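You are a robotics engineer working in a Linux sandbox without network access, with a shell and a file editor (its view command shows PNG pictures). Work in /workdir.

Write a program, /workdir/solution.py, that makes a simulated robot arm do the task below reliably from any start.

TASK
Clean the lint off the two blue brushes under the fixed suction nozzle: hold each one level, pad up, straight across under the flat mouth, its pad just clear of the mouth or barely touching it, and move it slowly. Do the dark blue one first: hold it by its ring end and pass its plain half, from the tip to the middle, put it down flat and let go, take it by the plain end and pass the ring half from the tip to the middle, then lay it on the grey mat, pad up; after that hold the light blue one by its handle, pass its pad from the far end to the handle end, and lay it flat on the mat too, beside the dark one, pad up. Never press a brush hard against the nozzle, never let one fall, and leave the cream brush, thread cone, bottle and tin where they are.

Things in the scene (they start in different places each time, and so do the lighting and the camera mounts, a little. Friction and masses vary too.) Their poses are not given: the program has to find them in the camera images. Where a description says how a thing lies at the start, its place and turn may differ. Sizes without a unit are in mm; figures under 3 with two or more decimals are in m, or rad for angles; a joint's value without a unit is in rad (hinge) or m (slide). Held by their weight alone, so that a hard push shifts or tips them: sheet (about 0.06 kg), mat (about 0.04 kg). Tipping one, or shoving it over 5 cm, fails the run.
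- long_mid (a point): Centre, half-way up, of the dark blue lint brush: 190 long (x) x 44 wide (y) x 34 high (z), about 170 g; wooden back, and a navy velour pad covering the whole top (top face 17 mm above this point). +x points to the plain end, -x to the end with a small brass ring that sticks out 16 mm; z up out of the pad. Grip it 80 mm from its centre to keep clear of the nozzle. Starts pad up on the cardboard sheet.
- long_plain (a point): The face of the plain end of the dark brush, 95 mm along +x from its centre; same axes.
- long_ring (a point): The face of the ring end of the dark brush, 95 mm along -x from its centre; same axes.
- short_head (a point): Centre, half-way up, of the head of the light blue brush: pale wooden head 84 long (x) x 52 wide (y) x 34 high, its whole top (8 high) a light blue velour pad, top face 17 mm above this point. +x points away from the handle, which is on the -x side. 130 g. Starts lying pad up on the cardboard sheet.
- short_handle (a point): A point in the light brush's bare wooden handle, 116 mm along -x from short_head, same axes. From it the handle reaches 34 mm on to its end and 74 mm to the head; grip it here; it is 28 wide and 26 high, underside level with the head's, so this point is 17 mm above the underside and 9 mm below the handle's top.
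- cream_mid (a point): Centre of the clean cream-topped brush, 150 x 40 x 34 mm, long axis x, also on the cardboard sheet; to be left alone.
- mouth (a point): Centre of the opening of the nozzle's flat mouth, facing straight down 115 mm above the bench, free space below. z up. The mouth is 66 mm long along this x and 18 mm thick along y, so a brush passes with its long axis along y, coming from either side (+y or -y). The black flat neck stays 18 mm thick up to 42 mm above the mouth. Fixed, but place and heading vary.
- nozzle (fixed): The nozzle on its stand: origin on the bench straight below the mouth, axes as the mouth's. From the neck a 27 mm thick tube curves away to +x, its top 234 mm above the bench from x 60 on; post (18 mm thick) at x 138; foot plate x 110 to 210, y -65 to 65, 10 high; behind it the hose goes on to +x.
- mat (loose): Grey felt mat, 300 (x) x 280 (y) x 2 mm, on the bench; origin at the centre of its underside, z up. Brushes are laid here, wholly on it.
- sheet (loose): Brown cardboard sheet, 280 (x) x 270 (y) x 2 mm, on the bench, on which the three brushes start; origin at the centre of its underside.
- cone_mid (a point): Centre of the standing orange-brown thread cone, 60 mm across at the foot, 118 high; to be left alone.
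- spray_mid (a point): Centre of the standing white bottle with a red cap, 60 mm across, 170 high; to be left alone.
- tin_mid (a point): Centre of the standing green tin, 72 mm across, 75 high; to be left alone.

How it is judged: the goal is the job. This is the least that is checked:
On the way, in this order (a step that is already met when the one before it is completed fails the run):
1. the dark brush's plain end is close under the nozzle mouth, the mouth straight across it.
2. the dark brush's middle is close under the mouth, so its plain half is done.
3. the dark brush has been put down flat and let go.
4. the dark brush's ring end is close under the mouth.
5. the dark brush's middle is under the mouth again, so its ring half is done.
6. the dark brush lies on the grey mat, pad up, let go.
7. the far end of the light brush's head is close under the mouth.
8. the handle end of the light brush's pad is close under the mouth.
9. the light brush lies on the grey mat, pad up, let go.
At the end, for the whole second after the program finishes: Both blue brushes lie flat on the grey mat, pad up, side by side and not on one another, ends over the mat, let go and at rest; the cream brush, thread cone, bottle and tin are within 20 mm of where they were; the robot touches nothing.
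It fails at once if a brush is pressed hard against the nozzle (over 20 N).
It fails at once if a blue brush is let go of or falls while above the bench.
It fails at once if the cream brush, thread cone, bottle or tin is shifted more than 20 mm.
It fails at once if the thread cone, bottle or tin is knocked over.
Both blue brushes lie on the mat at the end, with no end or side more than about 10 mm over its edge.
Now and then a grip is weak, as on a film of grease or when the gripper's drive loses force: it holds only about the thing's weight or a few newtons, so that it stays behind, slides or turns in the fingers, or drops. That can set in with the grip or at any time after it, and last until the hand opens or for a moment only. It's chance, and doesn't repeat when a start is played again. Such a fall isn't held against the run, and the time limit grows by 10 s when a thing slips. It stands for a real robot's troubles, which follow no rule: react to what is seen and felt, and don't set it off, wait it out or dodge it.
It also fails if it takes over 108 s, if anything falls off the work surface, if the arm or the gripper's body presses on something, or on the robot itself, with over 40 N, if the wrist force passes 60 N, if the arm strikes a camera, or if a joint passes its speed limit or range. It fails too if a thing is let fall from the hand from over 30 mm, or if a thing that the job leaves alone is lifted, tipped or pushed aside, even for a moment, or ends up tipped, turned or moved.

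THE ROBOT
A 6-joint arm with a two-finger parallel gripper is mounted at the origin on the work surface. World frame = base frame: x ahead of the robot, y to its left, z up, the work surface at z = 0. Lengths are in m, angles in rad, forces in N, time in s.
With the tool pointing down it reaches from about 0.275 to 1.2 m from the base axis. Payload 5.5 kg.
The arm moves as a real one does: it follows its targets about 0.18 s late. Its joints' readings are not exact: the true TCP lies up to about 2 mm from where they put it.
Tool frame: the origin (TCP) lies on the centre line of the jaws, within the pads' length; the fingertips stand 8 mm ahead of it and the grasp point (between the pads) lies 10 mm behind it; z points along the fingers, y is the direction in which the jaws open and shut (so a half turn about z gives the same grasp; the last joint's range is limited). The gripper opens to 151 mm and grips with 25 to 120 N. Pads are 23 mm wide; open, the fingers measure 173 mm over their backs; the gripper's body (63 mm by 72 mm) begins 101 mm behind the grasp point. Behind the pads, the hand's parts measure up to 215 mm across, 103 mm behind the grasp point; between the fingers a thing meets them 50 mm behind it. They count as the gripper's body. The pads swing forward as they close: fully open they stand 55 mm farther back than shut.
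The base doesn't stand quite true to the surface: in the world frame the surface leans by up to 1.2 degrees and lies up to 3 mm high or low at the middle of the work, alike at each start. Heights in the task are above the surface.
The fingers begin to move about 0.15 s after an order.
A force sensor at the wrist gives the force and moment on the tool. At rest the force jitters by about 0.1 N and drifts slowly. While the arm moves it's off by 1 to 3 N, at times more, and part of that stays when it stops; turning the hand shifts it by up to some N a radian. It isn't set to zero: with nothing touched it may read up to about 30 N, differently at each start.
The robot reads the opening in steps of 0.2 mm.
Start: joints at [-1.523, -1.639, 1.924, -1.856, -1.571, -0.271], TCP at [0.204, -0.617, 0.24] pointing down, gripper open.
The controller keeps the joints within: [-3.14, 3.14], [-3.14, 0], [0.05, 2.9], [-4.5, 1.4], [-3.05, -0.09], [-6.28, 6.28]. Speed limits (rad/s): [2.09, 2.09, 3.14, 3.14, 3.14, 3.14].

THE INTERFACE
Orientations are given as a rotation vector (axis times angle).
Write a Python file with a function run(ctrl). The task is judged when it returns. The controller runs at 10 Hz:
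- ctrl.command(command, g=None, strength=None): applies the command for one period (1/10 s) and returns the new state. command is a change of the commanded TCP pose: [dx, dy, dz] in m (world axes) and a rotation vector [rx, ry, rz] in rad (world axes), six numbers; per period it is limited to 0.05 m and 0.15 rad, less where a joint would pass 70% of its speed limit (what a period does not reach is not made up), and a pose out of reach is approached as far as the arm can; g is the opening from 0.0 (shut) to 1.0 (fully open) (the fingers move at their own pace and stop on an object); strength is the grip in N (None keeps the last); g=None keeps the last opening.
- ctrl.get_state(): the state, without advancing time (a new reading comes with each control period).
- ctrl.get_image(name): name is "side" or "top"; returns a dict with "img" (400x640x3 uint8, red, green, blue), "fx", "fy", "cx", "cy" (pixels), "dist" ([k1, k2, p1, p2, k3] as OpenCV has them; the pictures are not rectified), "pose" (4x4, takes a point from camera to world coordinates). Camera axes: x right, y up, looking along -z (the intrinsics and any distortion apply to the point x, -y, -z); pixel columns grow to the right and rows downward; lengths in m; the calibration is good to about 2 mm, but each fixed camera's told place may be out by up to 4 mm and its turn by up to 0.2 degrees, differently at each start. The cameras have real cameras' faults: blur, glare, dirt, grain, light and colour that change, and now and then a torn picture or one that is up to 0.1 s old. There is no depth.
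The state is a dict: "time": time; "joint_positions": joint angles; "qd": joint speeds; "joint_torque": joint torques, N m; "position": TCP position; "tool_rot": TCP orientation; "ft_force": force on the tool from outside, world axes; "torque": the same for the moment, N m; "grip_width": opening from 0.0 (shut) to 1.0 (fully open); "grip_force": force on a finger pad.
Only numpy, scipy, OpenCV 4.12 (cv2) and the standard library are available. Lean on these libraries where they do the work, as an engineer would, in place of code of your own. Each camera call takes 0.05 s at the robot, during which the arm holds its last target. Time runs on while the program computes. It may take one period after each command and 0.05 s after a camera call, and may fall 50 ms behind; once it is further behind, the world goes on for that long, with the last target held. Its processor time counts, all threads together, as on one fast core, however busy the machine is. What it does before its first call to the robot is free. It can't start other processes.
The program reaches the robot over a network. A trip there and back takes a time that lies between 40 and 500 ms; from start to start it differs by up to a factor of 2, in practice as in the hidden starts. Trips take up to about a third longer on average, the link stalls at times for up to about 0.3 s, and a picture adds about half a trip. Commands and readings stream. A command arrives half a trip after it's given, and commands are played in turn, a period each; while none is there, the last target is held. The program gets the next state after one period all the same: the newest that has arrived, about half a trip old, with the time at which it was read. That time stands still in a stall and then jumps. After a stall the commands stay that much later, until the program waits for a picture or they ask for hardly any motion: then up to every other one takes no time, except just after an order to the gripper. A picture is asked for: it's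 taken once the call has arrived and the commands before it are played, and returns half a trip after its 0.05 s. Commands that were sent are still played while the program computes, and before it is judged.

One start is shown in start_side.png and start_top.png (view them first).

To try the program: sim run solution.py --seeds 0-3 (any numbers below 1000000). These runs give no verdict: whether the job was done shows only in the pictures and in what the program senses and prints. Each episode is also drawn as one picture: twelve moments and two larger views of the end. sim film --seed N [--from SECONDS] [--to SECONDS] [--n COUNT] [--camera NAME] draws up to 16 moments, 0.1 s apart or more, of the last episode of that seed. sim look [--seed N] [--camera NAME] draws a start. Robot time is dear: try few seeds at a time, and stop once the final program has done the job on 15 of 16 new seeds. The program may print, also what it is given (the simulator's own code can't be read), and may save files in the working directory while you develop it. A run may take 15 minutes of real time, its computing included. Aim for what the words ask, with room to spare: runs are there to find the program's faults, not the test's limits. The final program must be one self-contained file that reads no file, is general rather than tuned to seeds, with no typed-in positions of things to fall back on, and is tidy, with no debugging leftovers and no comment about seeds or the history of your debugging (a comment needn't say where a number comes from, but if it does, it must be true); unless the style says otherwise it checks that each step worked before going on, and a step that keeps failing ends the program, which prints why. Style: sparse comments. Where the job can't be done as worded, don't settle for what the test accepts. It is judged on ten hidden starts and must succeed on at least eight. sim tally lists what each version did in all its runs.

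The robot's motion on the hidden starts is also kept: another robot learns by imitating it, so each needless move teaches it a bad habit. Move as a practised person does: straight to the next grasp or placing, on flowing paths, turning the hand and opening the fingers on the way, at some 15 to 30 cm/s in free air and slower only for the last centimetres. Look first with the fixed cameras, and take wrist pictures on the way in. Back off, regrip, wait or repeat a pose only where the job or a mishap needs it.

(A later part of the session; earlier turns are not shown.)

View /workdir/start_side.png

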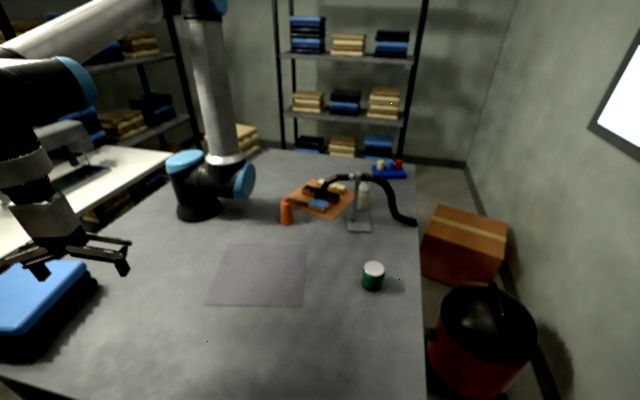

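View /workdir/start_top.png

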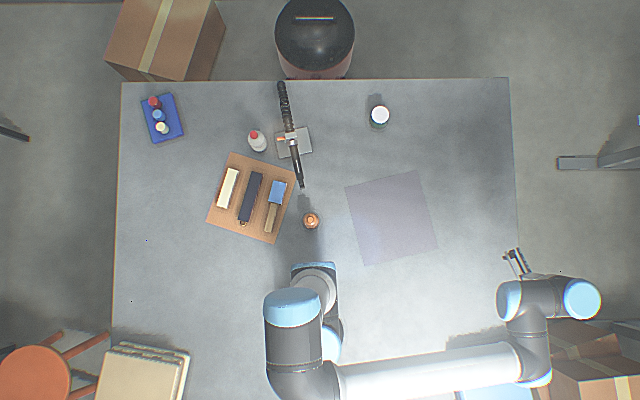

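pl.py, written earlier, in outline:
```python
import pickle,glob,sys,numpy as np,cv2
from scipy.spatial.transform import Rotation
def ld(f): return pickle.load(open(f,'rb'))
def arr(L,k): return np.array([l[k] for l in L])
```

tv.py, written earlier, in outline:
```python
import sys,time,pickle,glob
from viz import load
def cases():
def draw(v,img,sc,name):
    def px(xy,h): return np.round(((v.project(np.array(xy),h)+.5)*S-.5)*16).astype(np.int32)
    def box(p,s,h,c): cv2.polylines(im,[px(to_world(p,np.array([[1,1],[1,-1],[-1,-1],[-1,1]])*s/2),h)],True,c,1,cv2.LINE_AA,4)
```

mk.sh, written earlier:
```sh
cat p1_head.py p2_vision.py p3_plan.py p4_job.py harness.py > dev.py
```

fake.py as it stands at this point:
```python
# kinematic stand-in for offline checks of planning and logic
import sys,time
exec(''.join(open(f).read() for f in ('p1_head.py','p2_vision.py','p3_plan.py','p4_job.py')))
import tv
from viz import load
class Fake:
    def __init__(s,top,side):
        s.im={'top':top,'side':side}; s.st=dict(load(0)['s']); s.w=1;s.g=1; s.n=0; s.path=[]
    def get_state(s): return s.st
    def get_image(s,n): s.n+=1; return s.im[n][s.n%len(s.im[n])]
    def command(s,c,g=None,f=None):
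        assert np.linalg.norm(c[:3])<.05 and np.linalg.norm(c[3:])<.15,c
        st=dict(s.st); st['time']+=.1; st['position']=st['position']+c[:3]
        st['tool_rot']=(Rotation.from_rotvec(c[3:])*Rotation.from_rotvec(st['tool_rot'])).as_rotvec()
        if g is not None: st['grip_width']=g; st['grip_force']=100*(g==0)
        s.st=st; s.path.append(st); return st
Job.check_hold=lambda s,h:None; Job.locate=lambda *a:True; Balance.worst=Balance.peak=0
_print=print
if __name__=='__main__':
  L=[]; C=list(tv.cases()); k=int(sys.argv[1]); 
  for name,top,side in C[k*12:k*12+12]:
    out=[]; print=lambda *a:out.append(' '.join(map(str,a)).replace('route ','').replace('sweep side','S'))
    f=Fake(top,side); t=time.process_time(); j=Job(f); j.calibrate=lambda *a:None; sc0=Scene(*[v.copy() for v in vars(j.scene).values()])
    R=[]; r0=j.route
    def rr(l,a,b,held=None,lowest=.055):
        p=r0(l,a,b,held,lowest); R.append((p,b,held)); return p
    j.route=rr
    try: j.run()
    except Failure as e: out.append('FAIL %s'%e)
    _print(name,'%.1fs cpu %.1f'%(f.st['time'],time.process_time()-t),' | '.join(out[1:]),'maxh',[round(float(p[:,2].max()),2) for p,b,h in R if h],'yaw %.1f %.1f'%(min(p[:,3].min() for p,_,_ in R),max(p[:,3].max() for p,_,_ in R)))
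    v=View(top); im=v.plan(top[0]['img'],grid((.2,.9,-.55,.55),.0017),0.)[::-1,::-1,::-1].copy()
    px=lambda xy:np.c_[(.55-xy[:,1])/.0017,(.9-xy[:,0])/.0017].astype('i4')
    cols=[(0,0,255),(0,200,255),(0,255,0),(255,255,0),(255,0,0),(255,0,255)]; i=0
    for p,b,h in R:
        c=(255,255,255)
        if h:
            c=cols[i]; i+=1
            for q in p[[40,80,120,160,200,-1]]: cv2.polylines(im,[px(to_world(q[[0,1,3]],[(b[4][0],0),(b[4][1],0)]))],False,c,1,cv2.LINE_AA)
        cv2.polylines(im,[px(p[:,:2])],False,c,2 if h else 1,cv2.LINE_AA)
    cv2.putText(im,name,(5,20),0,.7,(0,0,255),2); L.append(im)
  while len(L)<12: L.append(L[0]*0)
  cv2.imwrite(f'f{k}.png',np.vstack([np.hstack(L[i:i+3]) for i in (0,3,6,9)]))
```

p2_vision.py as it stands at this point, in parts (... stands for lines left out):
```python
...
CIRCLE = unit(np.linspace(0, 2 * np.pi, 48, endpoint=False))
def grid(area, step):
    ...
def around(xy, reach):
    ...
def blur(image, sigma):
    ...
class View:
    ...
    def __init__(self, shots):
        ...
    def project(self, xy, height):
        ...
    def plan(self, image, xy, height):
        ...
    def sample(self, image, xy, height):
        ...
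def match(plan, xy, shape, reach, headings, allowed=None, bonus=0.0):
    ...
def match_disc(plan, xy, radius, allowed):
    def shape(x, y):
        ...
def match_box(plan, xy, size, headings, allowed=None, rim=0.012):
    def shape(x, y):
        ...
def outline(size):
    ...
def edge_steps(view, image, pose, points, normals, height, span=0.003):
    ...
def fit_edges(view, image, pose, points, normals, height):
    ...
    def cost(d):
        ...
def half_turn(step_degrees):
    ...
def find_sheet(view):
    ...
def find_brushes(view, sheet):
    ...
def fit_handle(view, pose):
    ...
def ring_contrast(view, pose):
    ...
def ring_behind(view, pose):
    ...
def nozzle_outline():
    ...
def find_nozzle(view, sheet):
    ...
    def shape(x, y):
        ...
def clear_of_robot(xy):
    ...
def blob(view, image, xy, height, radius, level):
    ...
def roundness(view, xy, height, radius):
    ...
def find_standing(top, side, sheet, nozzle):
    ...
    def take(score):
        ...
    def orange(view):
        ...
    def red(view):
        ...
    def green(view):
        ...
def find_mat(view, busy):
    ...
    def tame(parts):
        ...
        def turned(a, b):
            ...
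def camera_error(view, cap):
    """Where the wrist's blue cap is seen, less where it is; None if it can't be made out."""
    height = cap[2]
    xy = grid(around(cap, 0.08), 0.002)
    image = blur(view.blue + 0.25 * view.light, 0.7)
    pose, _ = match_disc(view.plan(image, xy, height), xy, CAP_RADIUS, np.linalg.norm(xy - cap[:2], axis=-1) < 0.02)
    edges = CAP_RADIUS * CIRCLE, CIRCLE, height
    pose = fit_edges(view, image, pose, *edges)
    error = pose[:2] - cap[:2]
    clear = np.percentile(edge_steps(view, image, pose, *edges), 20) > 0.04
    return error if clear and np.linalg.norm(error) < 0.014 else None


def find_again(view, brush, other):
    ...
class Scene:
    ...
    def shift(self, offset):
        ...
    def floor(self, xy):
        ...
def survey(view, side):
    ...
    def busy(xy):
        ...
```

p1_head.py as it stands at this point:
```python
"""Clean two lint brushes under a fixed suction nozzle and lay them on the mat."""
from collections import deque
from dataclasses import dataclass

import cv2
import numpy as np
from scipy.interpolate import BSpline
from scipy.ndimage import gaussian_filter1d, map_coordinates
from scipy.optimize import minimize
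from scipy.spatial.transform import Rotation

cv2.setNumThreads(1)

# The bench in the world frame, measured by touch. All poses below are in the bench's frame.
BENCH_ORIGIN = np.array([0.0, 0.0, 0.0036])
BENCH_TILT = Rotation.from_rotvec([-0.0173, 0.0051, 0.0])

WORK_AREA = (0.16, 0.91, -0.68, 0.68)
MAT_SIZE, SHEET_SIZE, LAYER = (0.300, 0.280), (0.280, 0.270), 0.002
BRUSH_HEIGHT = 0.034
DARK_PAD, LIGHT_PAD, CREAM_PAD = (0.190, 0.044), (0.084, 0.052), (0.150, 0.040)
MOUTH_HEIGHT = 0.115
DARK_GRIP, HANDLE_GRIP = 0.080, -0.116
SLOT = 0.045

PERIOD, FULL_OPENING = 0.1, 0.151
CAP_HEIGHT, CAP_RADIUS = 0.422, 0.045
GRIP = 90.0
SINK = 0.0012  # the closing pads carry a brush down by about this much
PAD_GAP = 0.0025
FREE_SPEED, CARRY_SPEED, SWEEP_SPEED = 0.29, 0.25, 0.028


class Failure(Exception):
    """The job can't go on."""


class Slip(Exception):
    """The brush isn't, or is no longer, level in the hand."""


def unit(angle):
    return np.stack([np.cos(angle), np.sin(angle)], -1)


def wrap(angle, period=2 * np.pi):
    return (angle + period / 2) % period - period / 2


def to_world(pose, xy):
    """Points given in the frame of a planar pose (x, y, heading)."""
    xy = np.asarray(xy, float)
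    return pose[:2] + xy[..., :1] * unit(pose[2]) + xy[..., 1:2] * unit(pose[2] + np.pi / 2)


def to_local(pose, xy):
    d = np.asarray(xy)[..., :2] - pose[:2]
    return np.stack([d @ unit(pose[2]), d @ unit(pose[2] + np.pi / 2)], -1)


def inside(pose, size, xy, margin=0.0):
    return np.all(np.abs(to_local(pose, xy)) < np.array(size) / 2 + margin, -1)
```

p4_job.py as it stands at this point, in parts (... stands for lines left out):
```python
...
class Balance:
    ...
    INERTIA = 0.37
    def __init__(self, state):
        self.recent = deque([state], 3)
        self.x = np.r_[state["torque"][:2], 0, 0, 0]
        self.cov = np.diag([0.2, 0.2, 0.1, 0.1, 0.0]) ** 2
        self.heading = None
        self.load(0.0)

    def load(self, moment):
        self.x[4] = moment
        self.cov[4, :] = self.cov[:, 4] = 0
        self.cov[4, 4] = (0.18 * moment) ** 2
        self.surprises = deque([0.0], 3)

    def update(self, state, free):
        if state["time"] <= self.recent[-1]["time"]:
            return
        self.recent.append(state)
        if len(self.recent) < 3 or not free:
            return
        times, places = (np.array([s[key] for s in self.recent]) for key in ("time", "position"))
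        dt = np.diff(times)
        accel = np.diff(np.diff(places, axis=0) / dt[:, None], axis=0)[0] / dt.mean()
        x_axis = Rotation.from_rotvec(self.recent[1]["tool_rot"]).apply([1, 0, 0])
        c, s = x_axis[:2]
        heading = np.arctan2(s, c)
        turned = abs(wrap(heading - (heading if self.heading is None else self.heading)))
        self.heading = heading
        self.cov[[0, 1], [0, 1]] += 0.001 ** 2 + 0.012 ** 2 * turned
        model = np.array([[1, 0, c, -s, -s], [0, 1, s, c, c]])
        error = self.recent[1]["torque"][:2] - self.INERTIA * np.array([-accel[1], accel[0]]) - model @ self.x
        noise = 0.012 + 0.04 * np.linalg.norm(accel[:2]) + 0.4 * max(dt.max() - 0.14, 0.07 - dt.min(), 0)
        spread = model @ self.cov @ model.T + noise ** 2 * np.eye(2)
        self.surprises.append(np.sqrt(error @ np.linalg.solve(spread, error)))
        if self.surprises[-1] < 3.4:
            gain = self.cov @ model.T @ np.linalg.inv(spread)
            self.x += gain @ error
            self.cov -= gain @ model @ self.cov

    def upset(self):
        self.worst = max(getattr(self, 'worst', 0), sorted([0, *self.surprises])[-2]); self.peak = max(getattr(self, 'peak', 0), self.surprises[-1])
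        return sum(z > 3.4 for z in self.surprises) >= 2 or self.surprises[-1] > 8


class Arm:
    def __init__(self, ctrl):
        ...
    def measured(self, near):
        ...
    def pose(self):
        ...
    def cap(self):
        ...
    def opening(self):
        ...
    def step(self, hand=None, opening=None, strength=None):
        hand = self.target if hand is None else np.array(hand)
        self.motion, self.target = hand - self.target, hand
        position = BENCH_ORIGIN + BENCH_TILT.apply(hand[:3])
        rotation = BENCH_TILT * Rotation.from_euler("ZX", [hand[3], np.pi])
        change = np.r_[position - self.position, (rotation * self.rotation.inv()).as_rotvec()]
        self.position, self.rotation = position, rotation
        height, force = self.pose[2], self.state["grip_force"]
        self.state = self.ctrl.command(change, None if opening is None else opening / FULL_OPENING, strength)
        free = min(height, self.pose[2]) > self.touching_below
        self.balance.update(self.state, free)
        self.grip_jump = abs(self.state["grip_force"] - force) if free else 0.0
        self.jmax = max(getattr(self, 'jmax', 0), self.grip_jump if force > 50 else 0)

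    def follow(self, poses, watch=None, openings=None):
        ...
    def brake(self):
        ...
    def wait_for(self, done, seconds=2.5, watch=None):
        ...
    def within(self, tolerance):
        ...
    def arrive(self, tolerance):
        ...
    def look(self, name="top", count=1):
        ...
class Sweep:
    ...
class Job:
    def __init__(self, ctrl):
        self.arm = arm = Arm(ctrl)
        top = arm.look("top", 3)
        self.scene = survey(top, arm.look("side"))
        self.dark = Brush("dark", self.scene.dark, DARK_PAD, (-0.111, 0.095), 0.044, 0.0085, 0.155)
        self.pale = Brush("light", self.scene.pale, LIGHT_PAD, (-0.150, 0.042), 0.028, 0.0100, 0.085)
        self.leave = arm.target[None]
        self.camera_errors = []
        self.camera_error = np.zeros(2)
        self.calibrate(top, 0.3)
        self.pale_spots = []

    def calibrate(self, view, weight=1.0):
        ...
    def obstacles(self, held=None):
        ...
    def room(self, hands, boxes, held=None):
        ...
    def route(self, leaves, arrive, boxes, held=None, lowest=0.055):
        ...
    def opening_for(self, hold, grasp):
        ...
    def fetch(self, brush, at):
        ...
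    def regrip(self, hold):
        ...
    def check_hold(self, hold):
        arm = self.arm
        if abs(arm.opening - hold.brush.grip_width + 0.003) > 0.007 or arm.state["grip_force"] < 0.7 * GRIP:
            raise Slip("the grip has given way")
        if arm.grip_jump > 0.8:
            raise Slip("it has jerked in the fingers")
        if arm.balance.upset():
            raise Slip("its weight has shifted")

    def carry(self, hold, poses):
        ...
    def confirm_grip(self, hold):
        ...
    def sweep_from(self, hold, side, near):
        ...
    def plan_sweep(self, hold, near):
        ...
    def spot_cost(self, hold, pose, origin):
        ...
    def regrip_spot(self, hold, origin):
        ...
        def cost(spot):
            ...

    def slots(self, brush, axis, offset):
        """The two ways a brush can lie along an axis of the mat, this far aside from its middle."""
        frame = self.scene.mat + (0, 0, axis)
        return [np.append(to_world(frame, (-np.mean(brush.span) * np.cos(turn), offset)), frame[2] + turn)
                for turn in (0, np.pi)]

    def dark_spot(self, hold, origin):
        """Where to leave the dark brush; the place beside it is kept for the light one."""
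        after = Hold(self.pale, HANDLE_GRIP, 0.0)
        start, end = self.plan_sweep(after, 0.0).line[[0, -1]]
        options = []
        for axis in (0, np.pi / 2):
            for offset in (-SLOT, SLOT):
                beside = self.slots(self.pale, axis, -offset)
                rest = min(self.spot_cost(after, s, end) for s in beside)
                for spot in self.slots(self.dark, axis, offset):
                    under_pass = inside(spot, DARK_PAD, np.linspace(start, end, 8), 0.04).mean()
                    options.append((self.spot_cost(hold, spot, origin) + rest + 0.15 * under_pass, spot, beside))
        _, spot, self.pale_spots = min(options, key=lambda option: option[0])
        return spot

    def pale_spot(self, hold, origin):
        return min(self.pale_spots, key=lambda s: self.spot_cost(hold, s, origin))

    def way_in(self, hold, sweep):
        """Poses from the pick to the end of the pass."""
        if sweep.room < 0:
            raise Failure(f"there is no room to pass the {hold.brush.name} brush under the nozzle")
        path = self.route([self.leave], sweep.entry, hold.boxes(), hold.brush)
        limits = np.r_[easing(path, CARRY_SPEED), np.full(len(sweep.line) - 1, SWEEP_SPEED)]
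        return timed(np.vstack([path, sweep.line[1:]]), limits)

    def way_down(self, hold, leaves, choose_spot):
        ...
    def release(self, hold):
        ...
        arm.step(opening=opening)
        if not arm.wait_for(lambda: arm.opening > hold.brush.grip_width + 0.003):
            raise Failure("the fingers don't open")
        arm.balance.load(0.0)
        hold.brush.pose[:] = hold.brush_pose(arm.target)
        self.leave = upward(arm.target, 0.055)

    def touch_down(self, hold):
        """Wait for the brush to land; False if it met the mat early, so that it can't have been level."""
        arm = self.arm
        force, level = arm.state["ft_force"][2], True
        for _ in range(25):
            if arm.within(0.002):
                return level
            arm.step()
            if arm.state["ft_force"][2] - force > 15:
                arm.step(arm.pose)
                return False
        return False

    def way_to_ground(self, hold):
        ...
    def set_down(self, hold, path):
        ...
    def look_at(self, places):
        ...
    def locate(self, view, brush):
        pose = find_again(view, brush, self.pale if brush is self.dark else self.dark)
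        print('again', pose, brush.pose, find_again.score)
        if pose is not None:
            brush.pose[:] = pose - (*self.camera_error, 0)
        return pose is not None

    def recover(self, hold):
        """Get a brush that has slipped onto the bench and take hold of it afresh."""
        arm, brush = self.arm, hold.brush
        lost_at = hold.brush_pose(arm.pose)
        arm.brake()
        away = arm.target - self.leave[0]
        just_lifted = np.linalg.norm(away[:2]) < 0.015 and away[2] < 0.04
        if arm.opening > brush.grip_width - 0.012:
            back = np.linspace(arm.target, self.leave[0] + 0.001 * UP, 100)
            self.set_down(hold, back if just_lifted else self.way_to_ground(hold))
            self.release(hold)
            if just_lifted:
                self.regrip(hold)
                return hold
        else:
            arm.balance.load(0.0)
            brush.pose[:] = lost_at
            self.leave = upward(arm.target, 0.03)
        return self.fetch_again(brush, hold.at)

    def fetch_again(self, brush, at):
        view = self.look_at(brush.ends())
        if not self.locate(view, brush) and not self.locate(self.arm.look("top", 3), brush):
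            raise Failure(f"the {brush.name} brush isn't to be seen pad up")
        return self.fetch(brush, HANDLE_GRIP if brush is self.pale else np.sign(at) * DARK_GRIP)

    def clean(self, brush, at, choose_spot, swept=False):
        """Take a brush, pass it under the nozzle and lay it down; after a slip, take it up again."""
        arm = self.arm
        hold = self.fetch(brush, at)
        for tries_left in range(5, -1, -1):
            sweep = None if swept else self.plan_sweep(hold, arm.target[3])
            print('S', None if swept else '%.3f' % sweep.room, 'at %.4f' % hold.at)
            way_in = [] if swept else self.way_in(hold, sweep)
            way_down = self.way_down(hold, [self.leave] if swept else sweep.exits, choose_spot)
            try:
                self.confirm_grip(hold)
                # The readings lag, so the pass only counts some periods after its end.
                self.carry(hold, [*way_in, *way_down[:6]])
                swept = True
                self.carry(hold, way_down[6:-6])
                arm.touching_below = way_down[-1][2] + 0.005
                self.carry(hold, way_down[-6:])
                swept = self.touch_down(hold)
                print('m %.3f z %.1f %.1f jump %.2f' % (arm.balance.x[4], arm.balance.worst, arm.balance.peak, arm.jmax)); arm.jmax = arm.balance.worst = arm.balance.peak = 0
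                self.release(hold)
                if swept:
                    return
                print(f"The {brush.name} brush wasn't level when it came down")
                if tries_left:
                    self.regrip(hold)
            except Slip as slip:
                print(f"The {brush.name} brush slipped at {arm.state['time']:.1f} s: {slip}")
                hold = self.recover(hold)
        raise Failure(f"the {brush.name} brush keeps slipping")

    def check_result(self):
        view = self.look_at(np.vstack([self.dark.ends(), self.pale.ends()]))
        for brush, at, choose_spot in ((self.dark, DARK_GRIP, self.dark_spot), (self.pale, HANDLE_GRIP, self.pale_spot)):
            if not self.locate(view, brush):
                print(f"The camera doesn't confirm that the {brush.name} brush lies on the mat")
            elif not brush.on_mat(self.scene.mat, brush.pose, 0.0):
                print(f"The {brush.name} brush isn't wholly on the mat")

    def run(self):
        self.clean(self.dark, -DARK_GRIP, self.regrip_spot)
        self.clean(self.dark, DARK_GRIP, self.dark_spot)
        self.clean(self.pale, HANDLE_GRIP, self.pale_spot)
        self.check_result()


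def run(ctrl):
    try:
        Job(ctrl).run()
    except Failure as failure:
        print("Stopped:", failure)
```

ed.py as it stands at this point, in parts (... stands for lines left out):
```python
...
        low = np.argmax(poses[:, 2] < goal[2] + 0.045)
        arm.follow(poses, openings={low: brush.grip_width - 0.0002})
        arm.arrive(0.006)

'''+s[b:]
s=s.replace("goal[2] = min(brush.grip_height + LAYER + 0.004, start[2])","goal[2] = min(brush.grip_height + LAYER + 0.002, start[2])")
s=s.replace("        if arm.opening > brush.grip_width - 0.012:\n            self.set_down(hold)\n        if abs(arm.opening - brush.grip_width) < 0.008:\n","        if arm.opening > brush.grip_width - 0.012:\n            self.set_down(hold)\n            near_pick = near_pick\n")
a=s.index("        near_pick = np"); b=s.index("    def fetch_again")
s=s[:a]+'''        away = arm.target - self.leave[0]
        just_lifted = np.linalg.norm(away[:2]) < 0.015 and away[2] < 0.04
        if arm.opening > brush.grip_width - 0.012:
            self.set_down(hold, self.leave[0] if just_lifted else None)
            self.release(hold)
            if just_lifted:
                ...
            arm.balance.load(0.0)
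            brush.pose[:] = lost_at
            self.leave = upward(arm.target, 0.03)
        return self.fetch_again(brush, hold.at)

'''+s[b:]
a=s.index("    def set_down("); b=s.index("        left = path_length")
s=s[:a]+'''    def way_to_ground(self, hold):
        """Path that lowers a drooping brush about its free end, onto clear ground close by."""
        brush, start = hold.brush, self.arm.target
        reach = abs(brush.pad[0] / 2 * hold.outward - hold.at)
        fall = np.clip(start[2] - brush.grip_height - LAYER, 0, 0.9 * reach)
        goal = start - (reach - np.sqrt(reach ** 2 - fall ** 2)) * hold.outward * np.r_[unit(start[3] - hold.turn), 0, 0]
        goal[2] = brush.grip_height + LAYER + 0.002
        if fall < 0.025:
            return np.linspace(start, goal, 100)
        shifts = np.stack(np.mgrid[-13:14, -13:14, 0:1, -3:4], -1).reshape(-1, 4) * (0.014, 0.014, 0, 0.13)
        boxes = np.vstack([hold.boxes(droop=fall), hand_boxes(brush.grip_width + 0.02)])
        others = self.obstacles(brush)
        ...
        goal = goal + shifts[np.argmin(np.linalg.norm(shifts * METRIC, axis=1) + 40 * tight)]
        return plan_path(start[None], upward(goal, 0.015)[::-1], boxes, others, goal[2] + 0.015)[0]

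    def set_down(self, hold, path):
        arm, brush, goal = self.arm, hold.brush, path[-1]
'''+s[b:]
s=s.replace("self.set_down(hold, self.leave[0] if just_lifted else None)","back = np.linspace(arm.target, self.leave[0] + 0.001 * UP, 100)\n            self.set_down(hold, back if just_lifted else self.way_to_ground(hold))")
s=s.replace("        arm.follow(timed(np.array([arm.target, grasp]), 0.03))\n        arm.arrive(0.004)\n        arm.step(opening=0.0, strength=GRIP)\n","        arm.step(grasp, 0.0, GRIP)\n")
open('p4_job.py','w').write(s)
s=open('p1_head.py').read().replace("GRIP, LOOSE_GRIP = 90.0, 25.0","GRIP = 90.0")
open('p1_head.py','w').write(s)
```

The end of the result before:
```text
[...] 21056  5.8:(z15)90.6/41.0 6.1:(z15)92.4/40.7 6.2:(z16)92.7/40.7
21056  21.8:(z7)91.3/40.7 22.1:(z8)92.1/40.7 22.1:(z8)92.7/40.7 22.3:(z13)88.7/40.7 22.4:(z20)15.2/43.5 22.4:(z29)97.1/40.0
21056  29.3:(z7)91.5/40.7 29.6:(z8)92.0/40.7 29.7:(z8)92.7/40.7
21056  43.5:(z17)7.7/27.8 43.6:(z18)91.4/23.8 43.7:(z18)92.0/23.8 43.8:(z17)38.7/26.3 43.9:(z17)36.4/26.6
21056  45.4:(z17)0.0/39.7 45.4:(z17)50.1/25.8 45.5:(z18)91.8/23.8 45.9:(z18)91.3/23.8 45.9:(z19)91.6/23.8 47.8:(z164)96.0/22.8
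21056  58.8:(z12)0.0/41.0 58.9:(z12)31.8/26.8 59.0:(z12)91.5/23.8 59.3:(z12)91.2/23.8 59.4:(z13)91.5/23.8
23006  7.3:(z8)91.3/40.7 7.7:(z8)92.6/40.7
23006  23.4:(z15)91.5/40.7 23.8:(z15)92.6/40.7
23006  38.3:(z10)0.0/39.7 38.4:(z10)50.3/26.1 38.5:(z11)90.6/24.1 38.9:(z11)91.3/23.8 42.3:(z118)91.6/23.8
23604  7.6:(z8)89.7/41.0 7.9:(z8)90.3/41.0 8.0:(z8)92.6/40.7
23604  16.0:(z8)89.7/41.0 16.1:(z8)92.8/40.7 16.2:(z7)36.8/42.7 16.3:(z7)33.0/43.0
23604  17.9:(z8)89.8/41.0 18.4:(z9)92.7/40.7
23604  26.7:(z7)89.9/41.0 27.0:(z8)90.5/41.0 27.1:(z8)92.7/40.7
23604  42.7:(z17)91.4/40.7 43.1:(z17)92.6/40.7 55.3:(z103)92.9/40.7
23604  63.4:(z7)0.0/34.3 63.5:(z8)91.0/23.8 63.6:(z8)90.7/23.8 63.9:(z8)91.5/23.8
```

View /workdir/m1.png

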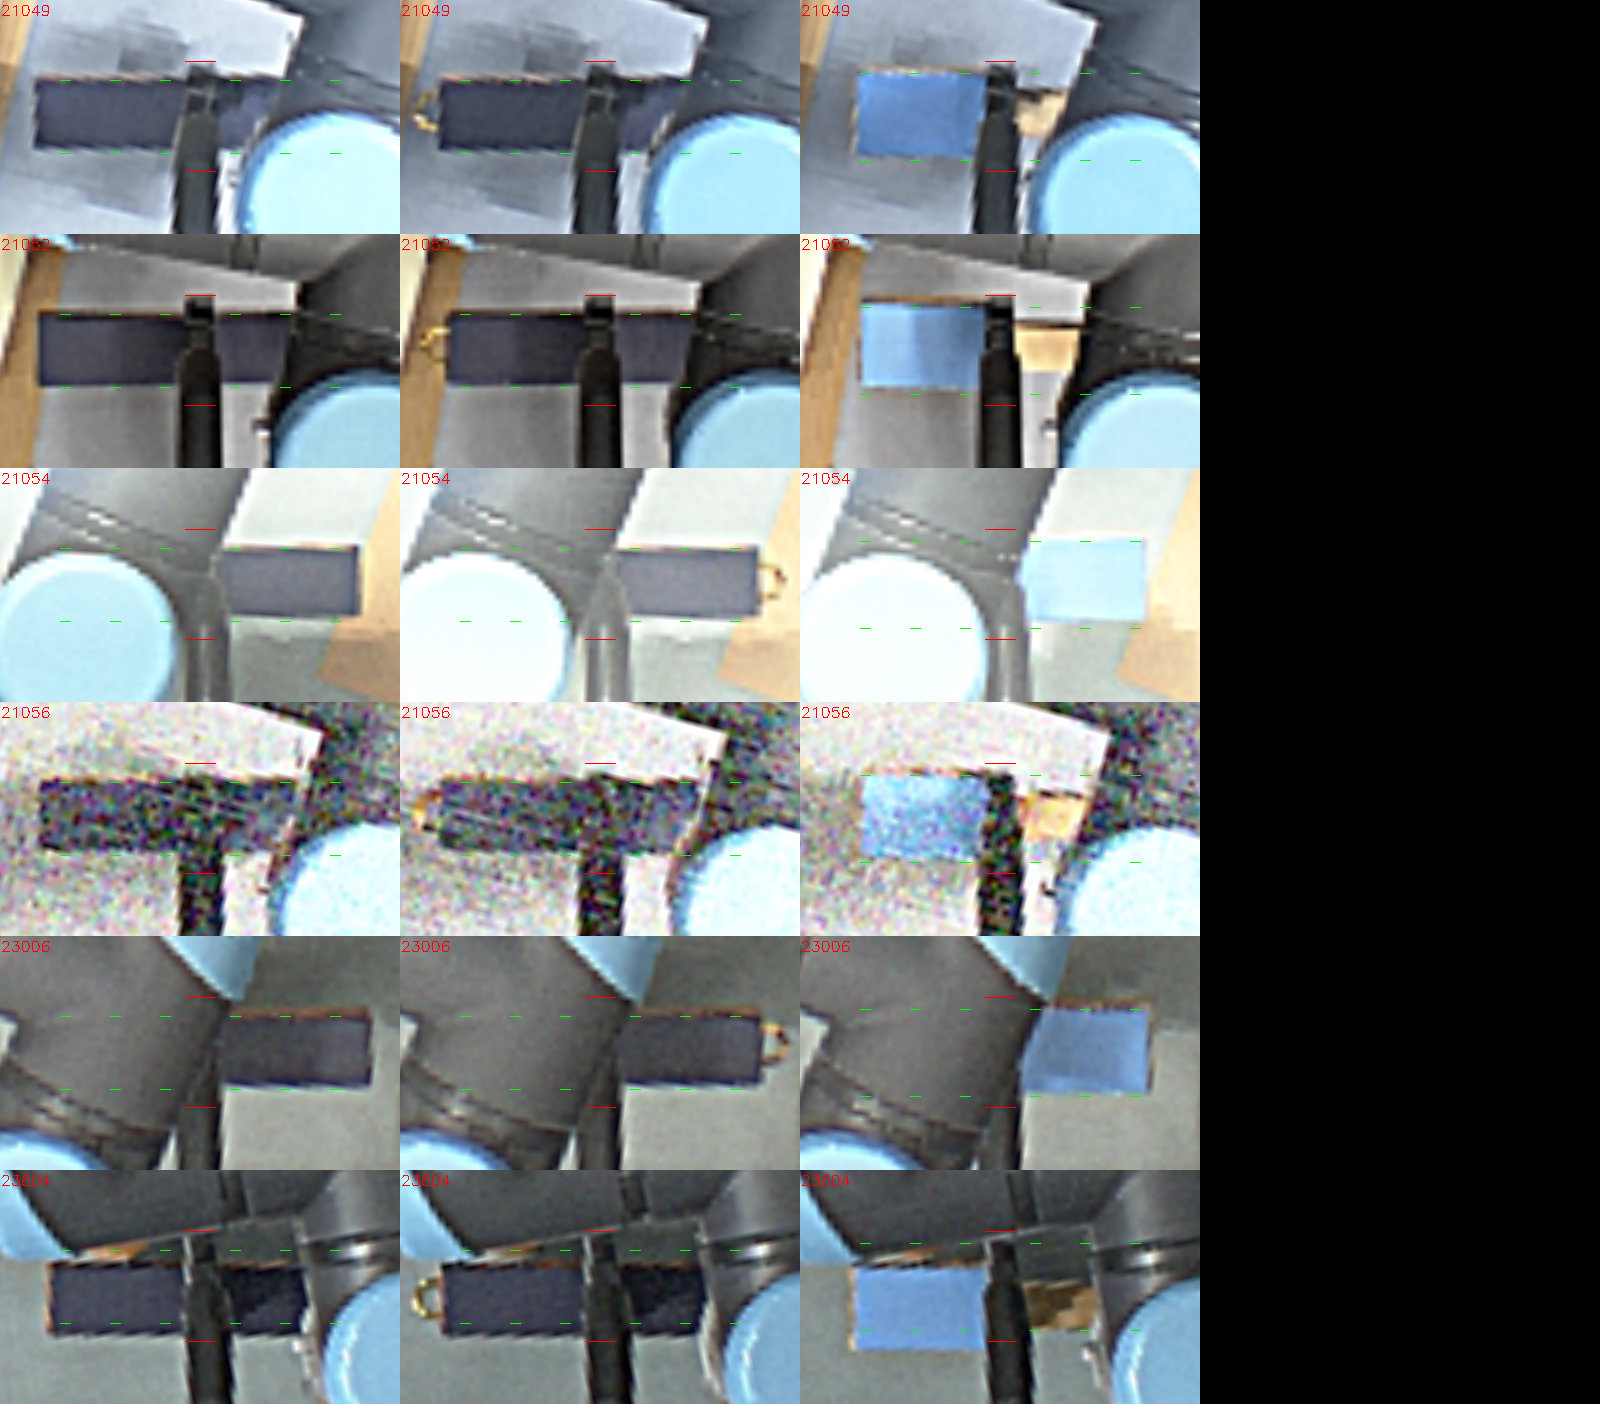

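```bash
cd /workdir; cat > reg2.py <<'E'
from pl import *
np.set_printoptions(precision=3,suppress=True,linewidth=200)
rows=[]
for f in sorted(glob.glob('runs/*')):
    L=ld(f)['log']; L=[l for i,l in enumerate(L) if i==0 or l['time']>L[i-1]['time']]
    if len(L)<420: continue
    t=arr(L,'time');P=arr(L,'position');T=arr(L,'torque');F=arr(L,'ft_force');R=Rotation.from_rotvec(arr(L,'tool_rot')).as_matrix();yaw=np.unwrap(np.arctan2(R[:,1,0],R[:,0,0]))
    q=arr(L,'joint_positions'); w=arr(L,'grip_width')*151; gf=arr(L,'grip_force'); h=P[:,2]+.0173*P[:,1]
    v=np.diff(P,axis=0)/np.diff(t)[:,None]; a=np.zeros_like(P); a[1:-1]=np.diff(v,axis=0)/((t[2:]-t[:-2])/2)[:,None]
    dt=np.diff(t); reg=np.r_[False,(abs(dt[1:]-.1)<.03)&(abs(dt[:-1]-.1)<.03),False]
    ok=reg&(h>.025)&(t>t[0]+3)&(arr(L,'tag')=='')&((gf>80)|(gf<1))
    on=np.r_[0,gf>80,0]; E=[e for e in np.flatnonzero(np.diff(on)).reshape(-1,2) if ok[e[0]:e[1]].sum()>3]
    Hs=[(np.arange(len(t))>=a_)&(np.arange(len(t))<b_) for a_,b_ in E]
    Tc=T[:,:2]-.37*np.c_[-a[:,1],a[:,0]]; c,s=np.cos(yaw),np.sin(yaw); o=np.ones(len(t)); z=0*o
    base=[(o,z),(z,o)]+[(-s*H,c*H) for H in Hs]
    out=f[-9:-4]
    for nm,ex in dict(rot=[(c,s),(-s,c)],cs=[(c,z),(s,z),(z,c),(z,s)],lin=[(yaw,z),(z,yaw)],rotlin=[(c,s),(-s,c),(yaw,z),(z,yaw)],rotq=[(c,s),(-s,c),(q[:,5]*c,q[:,5]*s),(-q[:,5]*s,q[:,5]*c)]).items():
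        A=np.stack([np.r_[x[ok],y[ok]] for x,y in base+ex],1); b=np.r_[Tc[ok,0],Tc[ok,1]]; k=np.linalg.lstsq(A,b,rcond=None)[0]; out+=' %s %.3f'%(nm,(b-A@k).std())
        if nm=='rot': k0=k
    print(out,k0[2:-2],k0[-2:],'T0',T[0,:2],'dT0',T[0,:2]-k0[:2]-k0[-2]*np.array([c[0],s[0]])-k0[-1]*np.array([-s[0],c[0]]))
E
python3 reg2.py
```

```text
11794 rot 0.009 cs 0.008 lin 0.012 rotlin 0.008 rotq 0.008 [ 0.164 -0.171 -0.082] [ 0.036 -0.004] T0 [-0.323 -0.116] dT0 [-0.064  0.007]
13037 rot 0.009 cs 0.009 lin 0.025 rotlin 0.009 rotq 0.009 [ 0.133 -0.137  0.068] [0.036 0.096] T0 [ 0.029 -0.014] dT0 [-0.074  0.014]
13039 rot 0.009 cs 0.009 lin 0.009 rotlin 0.009 rotq 0.009 [ 0.15  -0.16   0.081] [0.007 0.006] T0 [-0.005 -0.088] dT0 [-0.067  0.017]
16900 rot 0.012 cs 0.011 lin 0.026 rotlin 0.011 rotq 0.011 [ 0.179 -0.171  0.09 ] [-0.027  0.093] T0 [0.61  0.308] dT0 [-0.046  0.02 ]
16902 rot 0.010 cs 0.010 lin 0.017 rotlin 0.010 rotq 0.010 [ 0.131 -0.14   0.083] [-0.013 -0.062] T0 [-0.071  0.475] dT0 [-0.057  0.023]
19729 rot 0.008 cs 0.008 lin 0.008 rotlin 0.008 rotq 0.008 [0.11  0.101 0.108 0.115 0.111 0.133] [-0.449  0.149] T0 [-1.177 -0.124] dT0 [-0.409 -0.168]
19732 rot 0.010 cs 0.010 lin 0.010 rotlin 0.010 rotq 0.009 [0.094 0.091 0.095 0.131 0.135 0.136] [0.136 0.155] T0 [ 0.21  -0.066] dT0 [-0.027  0.012]
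21049 rot 0.014 cs 0.014 lin 0.032 rotlin 0.014 rotq 0.014 [ 0.098 -0.12   0.11 ] [-0.117 -0.002] T0 [-1.179 -0.126] dT0 [-0.06   0.021]
21052 rot 0.023 cs 0.023 lin 0.024 rotlin 0.022 rotq 0.022 [ 0.163  0.174 -0.164  0.082] [ 0.039 -0.008] T0 [-0.326 -0.112] dT0 [-0.062  0.015]
21054 rot 0.018 cs 0.018 lin 0.030 rotlin 0.018 rotq 0.018 [ 0.184  0.164 -0.166 -0.181  0.084] [-0.024  0.093] T0 [0.05 0.  ] dT0 [-0.058  0.007]
21056 rot 0.009 cs 0.009 lin 0.045 rotlin 0.009 rotq 0.009 [ 0.104 -0.093 -0.108  0.085  0.08 ] [-0.157 -0.153] T0 [-0.151  0.028] dT0 [-0.051  0.004]
23006 rot 0.010 cs 0.010 lin 0.053 rotlin 0.010 rotq 0.010 [ 0.095 -0.096  0.091] [ 0.097 -0.194] T0 [-0.049 -0.239] dT0 [-0.052  0.029]
23604 rot 0.012 cs 0.012 lin 0.131 rotlin 0.012 rotq 0.012 [ 0.113  0.11   0.111 -0.111  0.142] [ 0.647 -0.05 ] T0 [ 0.336 -0.582] dT0 [-0.049  0.015]
```

```bash
cd /workdir; cat > capfit.py <<'E'
from tv import *
from pl import ld
D=[]
for ri,f in enumerate(sorted(glob.glob('runs/*'))):
    d=ld(f); L=d['log']
    for j,(k,n,im) in enumerate(d['imgs']):
        if n!='top' or k==0 and j>0: continue
        if k and L[k-1]['g']!=0: continue
        l=L[min(k,len(L)-1)] if k else L[0]; p=L[k-1]['cp'] if k else np.array([0.2037,-0.6172,0.24])
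        ax=BENCH_TILT.apply([0,0,1]) if k else np.array([0,0,1.])
        v=View([im]); cap=BENCH_TILT.inv().apply(p+.422*ax-BENCH_ORIGIN)
        xy = grid(around(cap, 0.08), 0.002); image = blur(v.blue + 0.25 * v.light, 0.7)
        pose, sc = match_disc(v.plan(image, xy, cap[2]), xy, CAP_RADIUS, np.linalg.norm(xy - cap[:2], axis=-1) < 0.02)
        ed=CAP_RADIUS * CIRCLE, CIRCLE, cap[2]; pose=fit_edges(v,image,pose,*ed); st=edge_steps(v,image,pose,*ed)
        D.append((ri,k==0,*(pose[:2]-cap[:2]),*((cap[:2]-v.place[:2])/(v.place[2]-cap[2])),np.percentile(st,20),np.median(st),l['joint_positions'][0]))
D=np.array(D); np.set_printoptions(precision=4,suppress=True,linewidth=200)
print(D[D[:,6]<.06])
W=D[D[:,1]==0]; R=np.unique(W[:,0]); O=(W[:,:1]==R).astype(float); Z=0*O
A=np.block([[O,Z,W[:,4:5],np.cos(W[:,8:9])*0,],[Z,O,W[:,5:6],0*W[:,8:9]]]); b=np.r_[W[:,2],W[:,3]]
k=np.linalg.lstsq(A,b,rcond=None)[0]; r=b-A@k; print('dH',k[-2],'res',r.std(),abs(r).max(),'mean e',k[:len(R)].mean(),k[len(R):2*len(R)].mean())
S=D[D[:,1]==1]; S=S[np.isin(S[:,0],R)]; dd=S[:,2:4]-S[:,4:6]*k[-2]-np.c_[k[:len(R)],k[len(R):2*len(R)]]; print('start-work',dd.mean(0),dd.std(0))
E
python3 capfit.py
```

```text
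[[11.      0.     -0.0027  0.0003  0.1398  0.0469  0.0207  0.1947 -0.1697]
 [13.      0.     -0.0063 -0.0041  0.0065  0.1957  0.0255  0.1353  0.2775]
 [13.      0.      0.0121  0.0097 -0.0434 -0.1101  0.      0.     -1.084 ]
 [13.      0.     -0.0056  0.0017  0.122  -0.1813  0.0459  0.1595 -0.769 ]
 [13.      0.     -0.0061  0.0022  0.1266 -0.1252  0.0235  0.1153 -0.6477]
 [13.      0.     -0.0067  0.0022  0.11    0.0054  0.0032  0.1029 -0.3411]
 [13.      0.     -0.0064  0.0025  0.1106  0.0106  0.0085  0.1102 -0.3261]
 [14.      0.      0.0025  0.0011  0.1013 -0.0991  0.0018  0.4739 -0.6183]
 [14.      0.      0.0032  0.0003  0.1191  0.1995  0.055   0.2579  0.2175]
 [14.      0.      0.0031  0.0007  0.1216  0.2025  0.0199  0.1996  0.2236]
 [14.      0.      0.0018  0.0014  0.1361  0.0937  0.0531  0.1595 -0.0746]
 [14.      0.      0.002  -0.0201  0.1375  0.0881 -0.0168  0.0179 -0.0889]]
dH -0.013701234304090456 res 0.002626853812773553 0.018122747730843977 mean e -0.00033251286165754943 0.0009371326039101088
start-work [-0.0017 -0.0083] [0.0017 0.0021]
```

```bash
cd /workdir; cat > ed.py <<'E'
s=open('p2_vision.py').read()
s=s.replace("np.percentile(edge_steps(view, image, pose, *edges), 20) > 0.04","np.median(edge_steps(view, image, pose, *edges)) > 0.08")
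open('p2_vision.py','w').write(s)
s=open('p1_head.py').read().replace("0.422, 0.045","0.416, 0.045")
s=s.replace('''level in the hand."""
''','''level in the hand."""


class Lean(Slip):
    """A slip that shows only in the wrist moment, so that it may have happened earlier."""
''')
open('p1_head.py','w').write(s)
s=open('p4_job.py').read()
s=s.replace("np.diag([0.2, 0.2, 0.1, 0.1, 0.0])","np.diag([1.0, 1.0, 1.0, 1.0, 0.0])").replace("0.012 ** 2 * turned","0.006 ** 2 * turned").replace("(0.18 * moment)","(0.22 * moment)")
s=s.replace("0.0085, 0.155)","0.0085, 0.14)").replace("0.0100, 0.085)","0.0100, 0.10)").replace("self.calibrate(top, 0.3)","self.calibrate(top, 0.15)")
s=s.replace("        self.x[4] = moment\n","        self.nominal = self.x[4] = moment\n")
s=s.replace("        return sum(z > 3.4 for z in self.surprises) >= 2 or self.surprises[-1] > 8","        weightless = self.x[4] / self.nominal < 0.35\n        return weightless or sum(z > 3.4 for z in self.surprises) >= 2 or self.surprises[-1] > 8")
s=s.replace("if self.surprises[-1] < 3.4:","if self.surprises[-1] < 3.4 or not self.nominal and self.surprises[-1] < 8:")
s=s.replace('''        free = min(height, self.pose[2]) > self.touching_below
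        self.balance.update(self.state, free)
''','''        self.balance.update(self.state, height > self.touching_below)
        free = min(height, self.pose[2]) > self.touching_below
''')
s=s.replace('raise Slip("its weight','raise Lean("its weight')
a=s.index("    def touch_down("); b=s.index("    def way_to_ground"); s=s[:a]+s[b:]
s=s.replace("def way_to_ground(self, hold):","def way_to_ground(self, hold, firm):")
s=s.replace("        goal = start - (reach - np.sqrt(reach ** 2 - fall ** 2)) * hold.outward","        retreat = 0.0 if firm else reach - np.sqrt(reach ** 2 - fall ** 2)\n        goal = start - retreat * hold.outward")
a=s.index("    def recover("); b=s.index("    def fetch_again")
s=s[:a]+'''    def put_down_slipped(self, hold, goal):
        """Get a brush that has slipped out of the hand; says whether it lies "at goal", "in place" or "astray"."""
        arm, brush = self.arm, hold.brush
        lost_at = hold.brush_pose(arm.pose)
        arm.brake()
        if arm.opening < brush.grip_width - 0.012:
            arm.balance.load(0.0)
            brush.pose[:] = lost_at
            self.leave = upward(arm.target, 0.03)
            return "astray"
        firm = arm.state["grip_force"] > 0.9 * GRIP and arm.balance.surprises[-1] < 3.4
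        for ground, outcome in ((goal, "at goal"), (self.leave[0], "in place")):
            if ground is not None and np.linalg.norm(arm.target[:2] - ground[:2]) < 0.02 and arm.target[2] < 0.06:
                path = np.linspace(arm.target, ground + 0.001 * UP, 100)
                break
        else:
            path, outcome = self.way_to_ground(hold, firm), "in place" if firm else "astray"
        self.set_down(hold, path)
        held = arm.opening > brush.grip_width - 0.008
        self.release(hold)
        return outcome if held else "astray"

'''+s[b:]
a=s.index("    def clean("); b=s.index("    def run(self)")
s=s[:a]+'''    def clean(self, brush, at, choose_spot, swept=False):
        """Take a brush, pass it under the nozzle and lay it down; after a slip, take it up again."""
        arm = self.arm
        hold = self.fetch(brush, at)
        for tries_left in reversed(range(TRIES)):
            sweep = None if swept else self.plan_sweep(hold, arm.target[3])
            print('S', None if swept else '%.3f' % sweep.room, 'at %.4f' % hold.at)
            way_in = [] if swept else self.way_in(hold, sweep)
            way_down = self.way_down(hold, [self.leave] if swept else sweep.exits, choose_spot)
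            try:
                self.confirm_grip(hold)
                # The readings lag, so the pass only counts some periods after its end.
                self.carry(hold, [*way_in, *way_down[:6]])
                swept = True
                self.carry(hold, way_down[6:-4])
                arm.touching_below = way_down[-1][2] + 0.003
                self.carry(hold, way_down[-4:])
                if not arm.wait_for(lambda: arm.within(0.002), 1.5, lambda: self.check_hold(hold)):
                    raise Lean("it has met the mat early")
                print('m %.3f z %.1f %.1f jump %.2f' % (arm.balance.x[4], arm.balance.worst, arm.balance.peak, arm.jmax)); arm.jmax = arm.balance.worst = arm.balance.peak = 0
                self.release(hold)
                return
            except Slip as slip:
                print(f"The {brush.name} brush slipped at {arm.state['time']:.1f} s: {slip}")
                outcome = self.put_down_slipped(hold, way_down[-1] if swept else None)
                print(outcome); arm.jmax = arm.balance.worst = arm.balance.peak = 0
                if outcome == "at goal" and not isinstance(slip, Lean):
                    return
                swept = swept and outcome != "at goal"
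            if tries_left:
                hold = self.fetch_again(brush, at) if outcome == "astray" else self.regrip(hold)
        raise Failure(f"the {brush.name} brush keeps slipping")

    def check_result(self):
        view = self.look_at(np.vstack([self.dark.ends(), self.pale.ends()]))
        for brush, at in ((self.dark, DARK_GRIP), (self.pale, HANDLE_GRIP)):
            if not self.locate(view, brush):
                print(f"The camera can't confirm that the {brush.name} brush lies on the mat")
            elif not brush.on_mat(self.scene.mat, brush.pose, 0.0):
                print(f"The {brush.name} brush isn't wholly on the mat and is laid again")
                self.clean(brush, at, self.final_spot, swept=True)
                self.arm.follow(timed(self.leave, CARRY_SPEED))
                self.leave = self.arm.target[None]

'''+s[b:]
s=s.replace("        arm.step(grasp, 0.0, GRIP)\n        self.leave = upward(grasp)\n","        arm.step(grasp, 0.0, GRIP)\n        self.leave = upward(grasp)\n        return hold\n")
s=s.replace("self.fetch(brush, HANDLE_GRIP if brush is self.pale else np.sign(at) * DARK_GRIP)","self.fetch(brush, at)")
a=s.index("    def dark_spot("); b=s.index("    def way_in")
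s=s[:a]+'''    def share_mat(self, hold, origin):
        """Choose two places side by side on the mat, when the dark brush is about to be laid."""
        after = Hold(self.pale, HANDLE_GRIP, 0.0)
        start, end = self.plan_sweep(after, 0.0).line[[0, -1]]
        options = []
        for axis in (0, np.pi / 2):
            for offset in (-SLOT, SLOT):
                dark, pale = self.slots(self.dark, axis, offset), self.slots(self.pale, axis, -offset)
                under_pass = inside(dark[0], DARK_PAD, np.linspace(start, end, 8), 0.04).mean()
                cost = (min(self.spot_cost(hold, spot, origin) for spot in dark)
                        + min(self.spot_cost(after, spot, end) for spot in pale) + 0.15 * under_pass)
                options.append((cost, {self.dark.name: dark, self.pale.name: pale}))
        return min(options, key=lambda option: option[0])[1]

    def final_spot(self, hold, origin):
        self.places = self.places or self.share_mat(hold, origin)
        return min(self.places[hold.brush.name], key=lambda spot: self.spot_cost(hold, spot, origin))

'''+s[b:]
s=s.replace("self.pale_spots = []","self.places = None").replace("self.dark_spot","self.final_spot").replace("self.pale_spot","self.final_spot")
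open('p4_job.py','w').write(s)
s=open('p1_head.py').read().replace("PAD_GAP =","TRIES = 6\nPAD_GAP =")
open('p1_head.py','w').write(s)
E
python3 ed.py;  OMP_NUM_THREADS=1 python3 fake.py 4 | cut -c1-100 && sh mk.sh && sim run dev.py --seeds 100-107 | grep -v 'route 0.0[0-9]*$\|drawn'
```

```text
38 45.1s cpu 2.8 0.013 | S 0.005 at -0.0800 | 0.023 | 0.002 | m 0.062 z 0.0 0.0 jump 0.00 | 0.016 | 
39 43.7s cpu 2.6 0.010 | S 0.045 at -0.0800 | 0.018 | 0.017 | m 0.135 z 0.0 0.0 jump 0.00 | 0.016 | 
40 43.3s cpu 2.8 0.013 | S 0.018 at -0.0800 | 0.025 | 0.017 | m 0.126 z 0.0 0.0 jump 0.00 | 0.016 | 
41 44.5s cpu 2.9 0.011 | S 0.064 at -0.0800 | 0.023 | 0.017 | m -0.006 z 0.0 0.0 jump 0.00 | 0.016 |
seed 100: ran (55.94 s, 1.27 s of it while the program computed)
  peaks (forces smoothed over 0.04 s; joint_speed as a share of its limit): {'wrist_N': 26.58, 'joint_speed': 0.42}
  printed:
    log /workdir/runs/r_1799217674_27826.pkl
    cam [-3.  -9.9]
    cam [-5.  -3.9]
    S 0.053 at -0.0832
    The dark brush slipped at 7.5 s: the grip has given way
    in place
    S 0.053 at -0.0832
    m 0.178 z 1.2 2.2 jump 0.01
    cam [-3.2 -3.7]
    S 0.053 at 0.0808
    The dark brush slipped at 23.7 s: the grip has given way
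    in place
    S 0.053 at 0.0808
    m -0.185 z 1.2 2.0 jump 0.00
    S 0.053 at -0.1160
    m 0.098 z 1.0 1.2 jump 0.01
    again [ 0.4532936  -0.30006745 -1.36139103] [ 0.45463611 -0.29266832 -1.33517688] 0.1994062066078186
    again [ 0.52025726 -0.21812429  1.84735093] [ 0.52767579 -0.2113713   1.80641578] 0.3363989591598511
seed 101: ran (51.75 s, 1.01 s of it while the program computed)
  peaks (forces smoothed over 0.04 s; joint_speed as a share of its limit): {'wrist_N': 26.69, 'joint_speed': 0.39}
  printed:
    log /workdir/runs/r_1799217674_27834.pkl
    cam [-0.5 -4. ]
    cam [-0.4  0.9]
    S 0.026 at -0.0791
    m 0.162 z 1.6 1.9 jump 0.09
    cam [-0.8 -0.8]
    S 0.026 at 0.0799
    m -0.155 z 1.7 2.7 jump 0.03
    S 0.027 at -0.1160
    m 0.103 z 1.2 2.0 jump 0.01
    again [0.63909403 0.28324222 1.49817506] [0.63679    0.28173488 1.49225651] 0.3365516662597656
    again [ 0.53947101  0.22657163 -1.67446568] [ 0.54220298  0.22698733 -1.64933614] 0.3384639620780945
seed 102: ran (51.68 s, 1.12 s of it while the program computed)
  peaks (forces smoothed over 0.04 s; joint_speed as a share of its limit): {'wrist_N': 28.82, 'joint_speed': 0.43}
  printed:
    log /workdir/runs/r_1799217674_27830.pkl
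    cam [ 4.  -1.3]
    cam [2.9 1.9]
    S 0.084 at -0.0814
    m 0.113 z 1.1 2.0 jump 0.04
    cam [5.8 2.4]
    S 0.084 at 0.0813
    m -0.101 z 1.1 1.4 jump 0.01
    S 0.084 at -0.1160
    m 0.117 z 3.4 6.9 jump 0.02
    again [ 0.54972425 -0.17596686 -1.53819787] [ 0.54667231 -0.17913407 -1.54461639] 0.1949072629213333
    again [ 0.63971958 -0.10461795  1.54944459] [ 0.63501849 -0.11479939  1.59697627] 0.3228612244129181
seed 103: ran (53.57 s, 1.33 s of it while the program computed)
  peaks (forces smoothed over 0.04 s; joint_speed as a share of its limit): {'wrist_N': 27.82, 'joint_speed': 0.39}
  printed:
    log /workdir/runs/r_1799217674_27831.pkl
    cam [-0.5  6.2]
    cam [-0.1 12.2]
    S 0.012 at -0.0780
    m 0.119 z 1.4 2.0 jump 0.06
    cam [-2.3  5.3]
    S 0.012 at 0.0787
    m -0.112 z 1.2 1.6 jump 0.01
    S 0.014 at -0.1160
    m 0.124 z 1.6 1.8 jump 0.01
    again [0.41182302 0.34819273 1.68740672] [0.40890906 0.34043253 1.67551608] 0.42572328448295593
    again [ 0.32471752  0.27811444 -1.50204676] [ 0.32588285  0.26936461 -1.46607657] 0.27596351504325867
seed 104: ran (51.61 s, 0.98 s of it while the program computed)
  peaks (forces smoothed over 0.04 s; joint_speed as a share of its limit): {'wrist_N': 25.54, 'joint_speed': 0.43}
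  printed:
    log /workdir/runs/r_1799217754_29499.pkl
    cam [-4.2 -2.5]
    cam [-5.9 -0.8]
    S 0.101 at -0.0818
    m 0.094 z 1.4 3.5 jump 0.01
    cam [-4.2  1.8]
    S 0.087 at 0.0806
    m -0.097 z 1.0 1.3 jump 0.01
    S 0.037 at -0.1160
    m 0.088 z 0.9 1.4 jump 0.01
    again [ 0.62293034 -0.31542595 -1.61676977] [ 0.62752137 -0.3160319  -1.6231562 ] 0.40860646963119507
    again [ 0.53381252 -0.24510855  1.56445945] [ 0.54088954 -0.24940663  1.51843645] 0.3398136794567108
seed 105: ran (93.6 s, 1.97 s of it while the program computed)
  peaks (forces smoothed over 0.04 s; joint_speed as a share of its limit): {'wrist_N': 25.4, 'joint_speed': 0.43}
  printed:
    log /workdir/runs/r_1799217756_29554.pkl
    cam [5.8 5.8]
    cam [5.7 8.9]
    S 0.005 at -0.0803
    route -0.004!
    The dark brush slipped at 15.1 s: it has jerked in the fingers
    astray
    again [ 0.60457029 -0.08842031 -1.67976422] [ 0.60060536 -0.09323436 -1.6705791 ] 0.4235169291496277
    cam [6.4 8.3]
    S None at -0.0799
    m 0.115 z 0.9 1.3 jump 0.01
    S 0.005 at 0.0800
    route -0.004!
    The dark brush slipped at 37.3 s: it has jerked in the fingers
    astray
    again [ 0.61899723 -0.0888399   1.40850739] [ 0.61556146 -0.09174237  1.41331105] 0.45822787284851074
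    S 0.005 at 0.0800
    route -0.004!
    The dark brush slipped at 51.9 s: it has jerked in the fingers
    astray
    again [ 0.62027496 -0.08170192  1.40724584] [ 0.61556146 -0.09174237  1.41331105] 0.45803162455558777
    S 0.005 at 0.0800
    route -0.004!
    The dark brush slipped at 66.7 s: it has jerked in the fingers
    astray
    again [ 0.61988535 -0.08343341  1.40586925] [ 0.61556146 -0.09174237  1.41331105] 0.4511846899986267
    S 0.005 at 0.0800
    route -0.004!
    The dark brush slipped at 81.4 s: it has jerked in the fingers
    astray
    again [ 0.62016127 -0.08182384  1.40600111] [ 0.61556146 -0.09174237  1.41331105] 0.4538034200668335
    S 0.005 at 0.0800
    route -0.004!
    The dark brush slipped at 89.2 s: the grip has given way
    in place
    S 0.005 at 0.0800
    route -0.004!
    The dark brush slipped at 91.0 s: the grip has given way
    in place
    Stopped: the dark brush keeps slipping
seed 106: ran (54.84 s, 1.04 s of it while the program computed)
  peaks (forces smoothed over 0.04 s; joint_speed as a share of its limit): {'wrist_N': 26.99, 'joint_speed': 0.42}
  printed:
    log /workdir/runs/r_1799217757_29572.pkl
    cam [-0.9 -4.4]
    cam [-0.6  0.2]
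    S 0.059 at -0.0793
    m 0.168 z 1.4 2.0 jump 0.04
    cam [-0.3 -1.3]
    S 0.059 at 0.0799
    m -0.181 z 1.3 1.8 jump 0.02
    S 0.043 at -0.1160
    The light brush slipped at 38.6 s: it has jerked in the fingers
    in place
    S 0.043 at -0.1160
    m 0.096 z 1.0 2.4 jump 0.01
    again [0.49813    0.26994172 1.3904561 ] [0.49749914 0.27116868 1.38753676] 0.1801762729883194
    again [ 0.39684981  0.2222766  -1.76089271] [ 0.3977076   0.22660807 -1.7540559 ] 0.31774044036865234
seed 107: ran (60.92 s, 1.23 s of it while the program computed)
  peaks (forces smoothed over 0.04 s; joint_speed as a share of its limit): {'wrist_N': 27.1, 'joint_speed': 0.42}
  printed:
    log /workdir/runs/r_1799217767_30293.pkl
    cam [-1.  -7.3]
    cam [-0.  -4.9]
    S 0.071 at -0.0794
    The dark brush slipped at 7.6 s: the grip has given way
    in place
    S 0.071 at -0.0794
    m 0.095 z 1.2 1.7 jump 0.01
    cam [ 0.4 -3.9]
    S 0.071 at 0.0804
    The dark brush slipped at 24.6 s: the grip has given way
    in place
    S 0.071 at 0.0804
    The dark brush slipped at 27.2 s: it has jerked in the fingers
    in place
    S 0.071 at 0.0804
    m -0.119 z 1.1 2.0 jump 0.01
    S 0.072 at -0.1160
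    m 0.070 z 1.1 1.7 jump 0.01
    again [ 0.5322759  -0.40406223 -1.29403157] [ 0.5279281  -0.39668761 -1.282817  ] 0.3658478260040283
    again [ 0.59447145 -0.32116335  1.89414021] [ 0.59661292 -0.3116794   1.85877565] 0.33478960394859314
8 run
```

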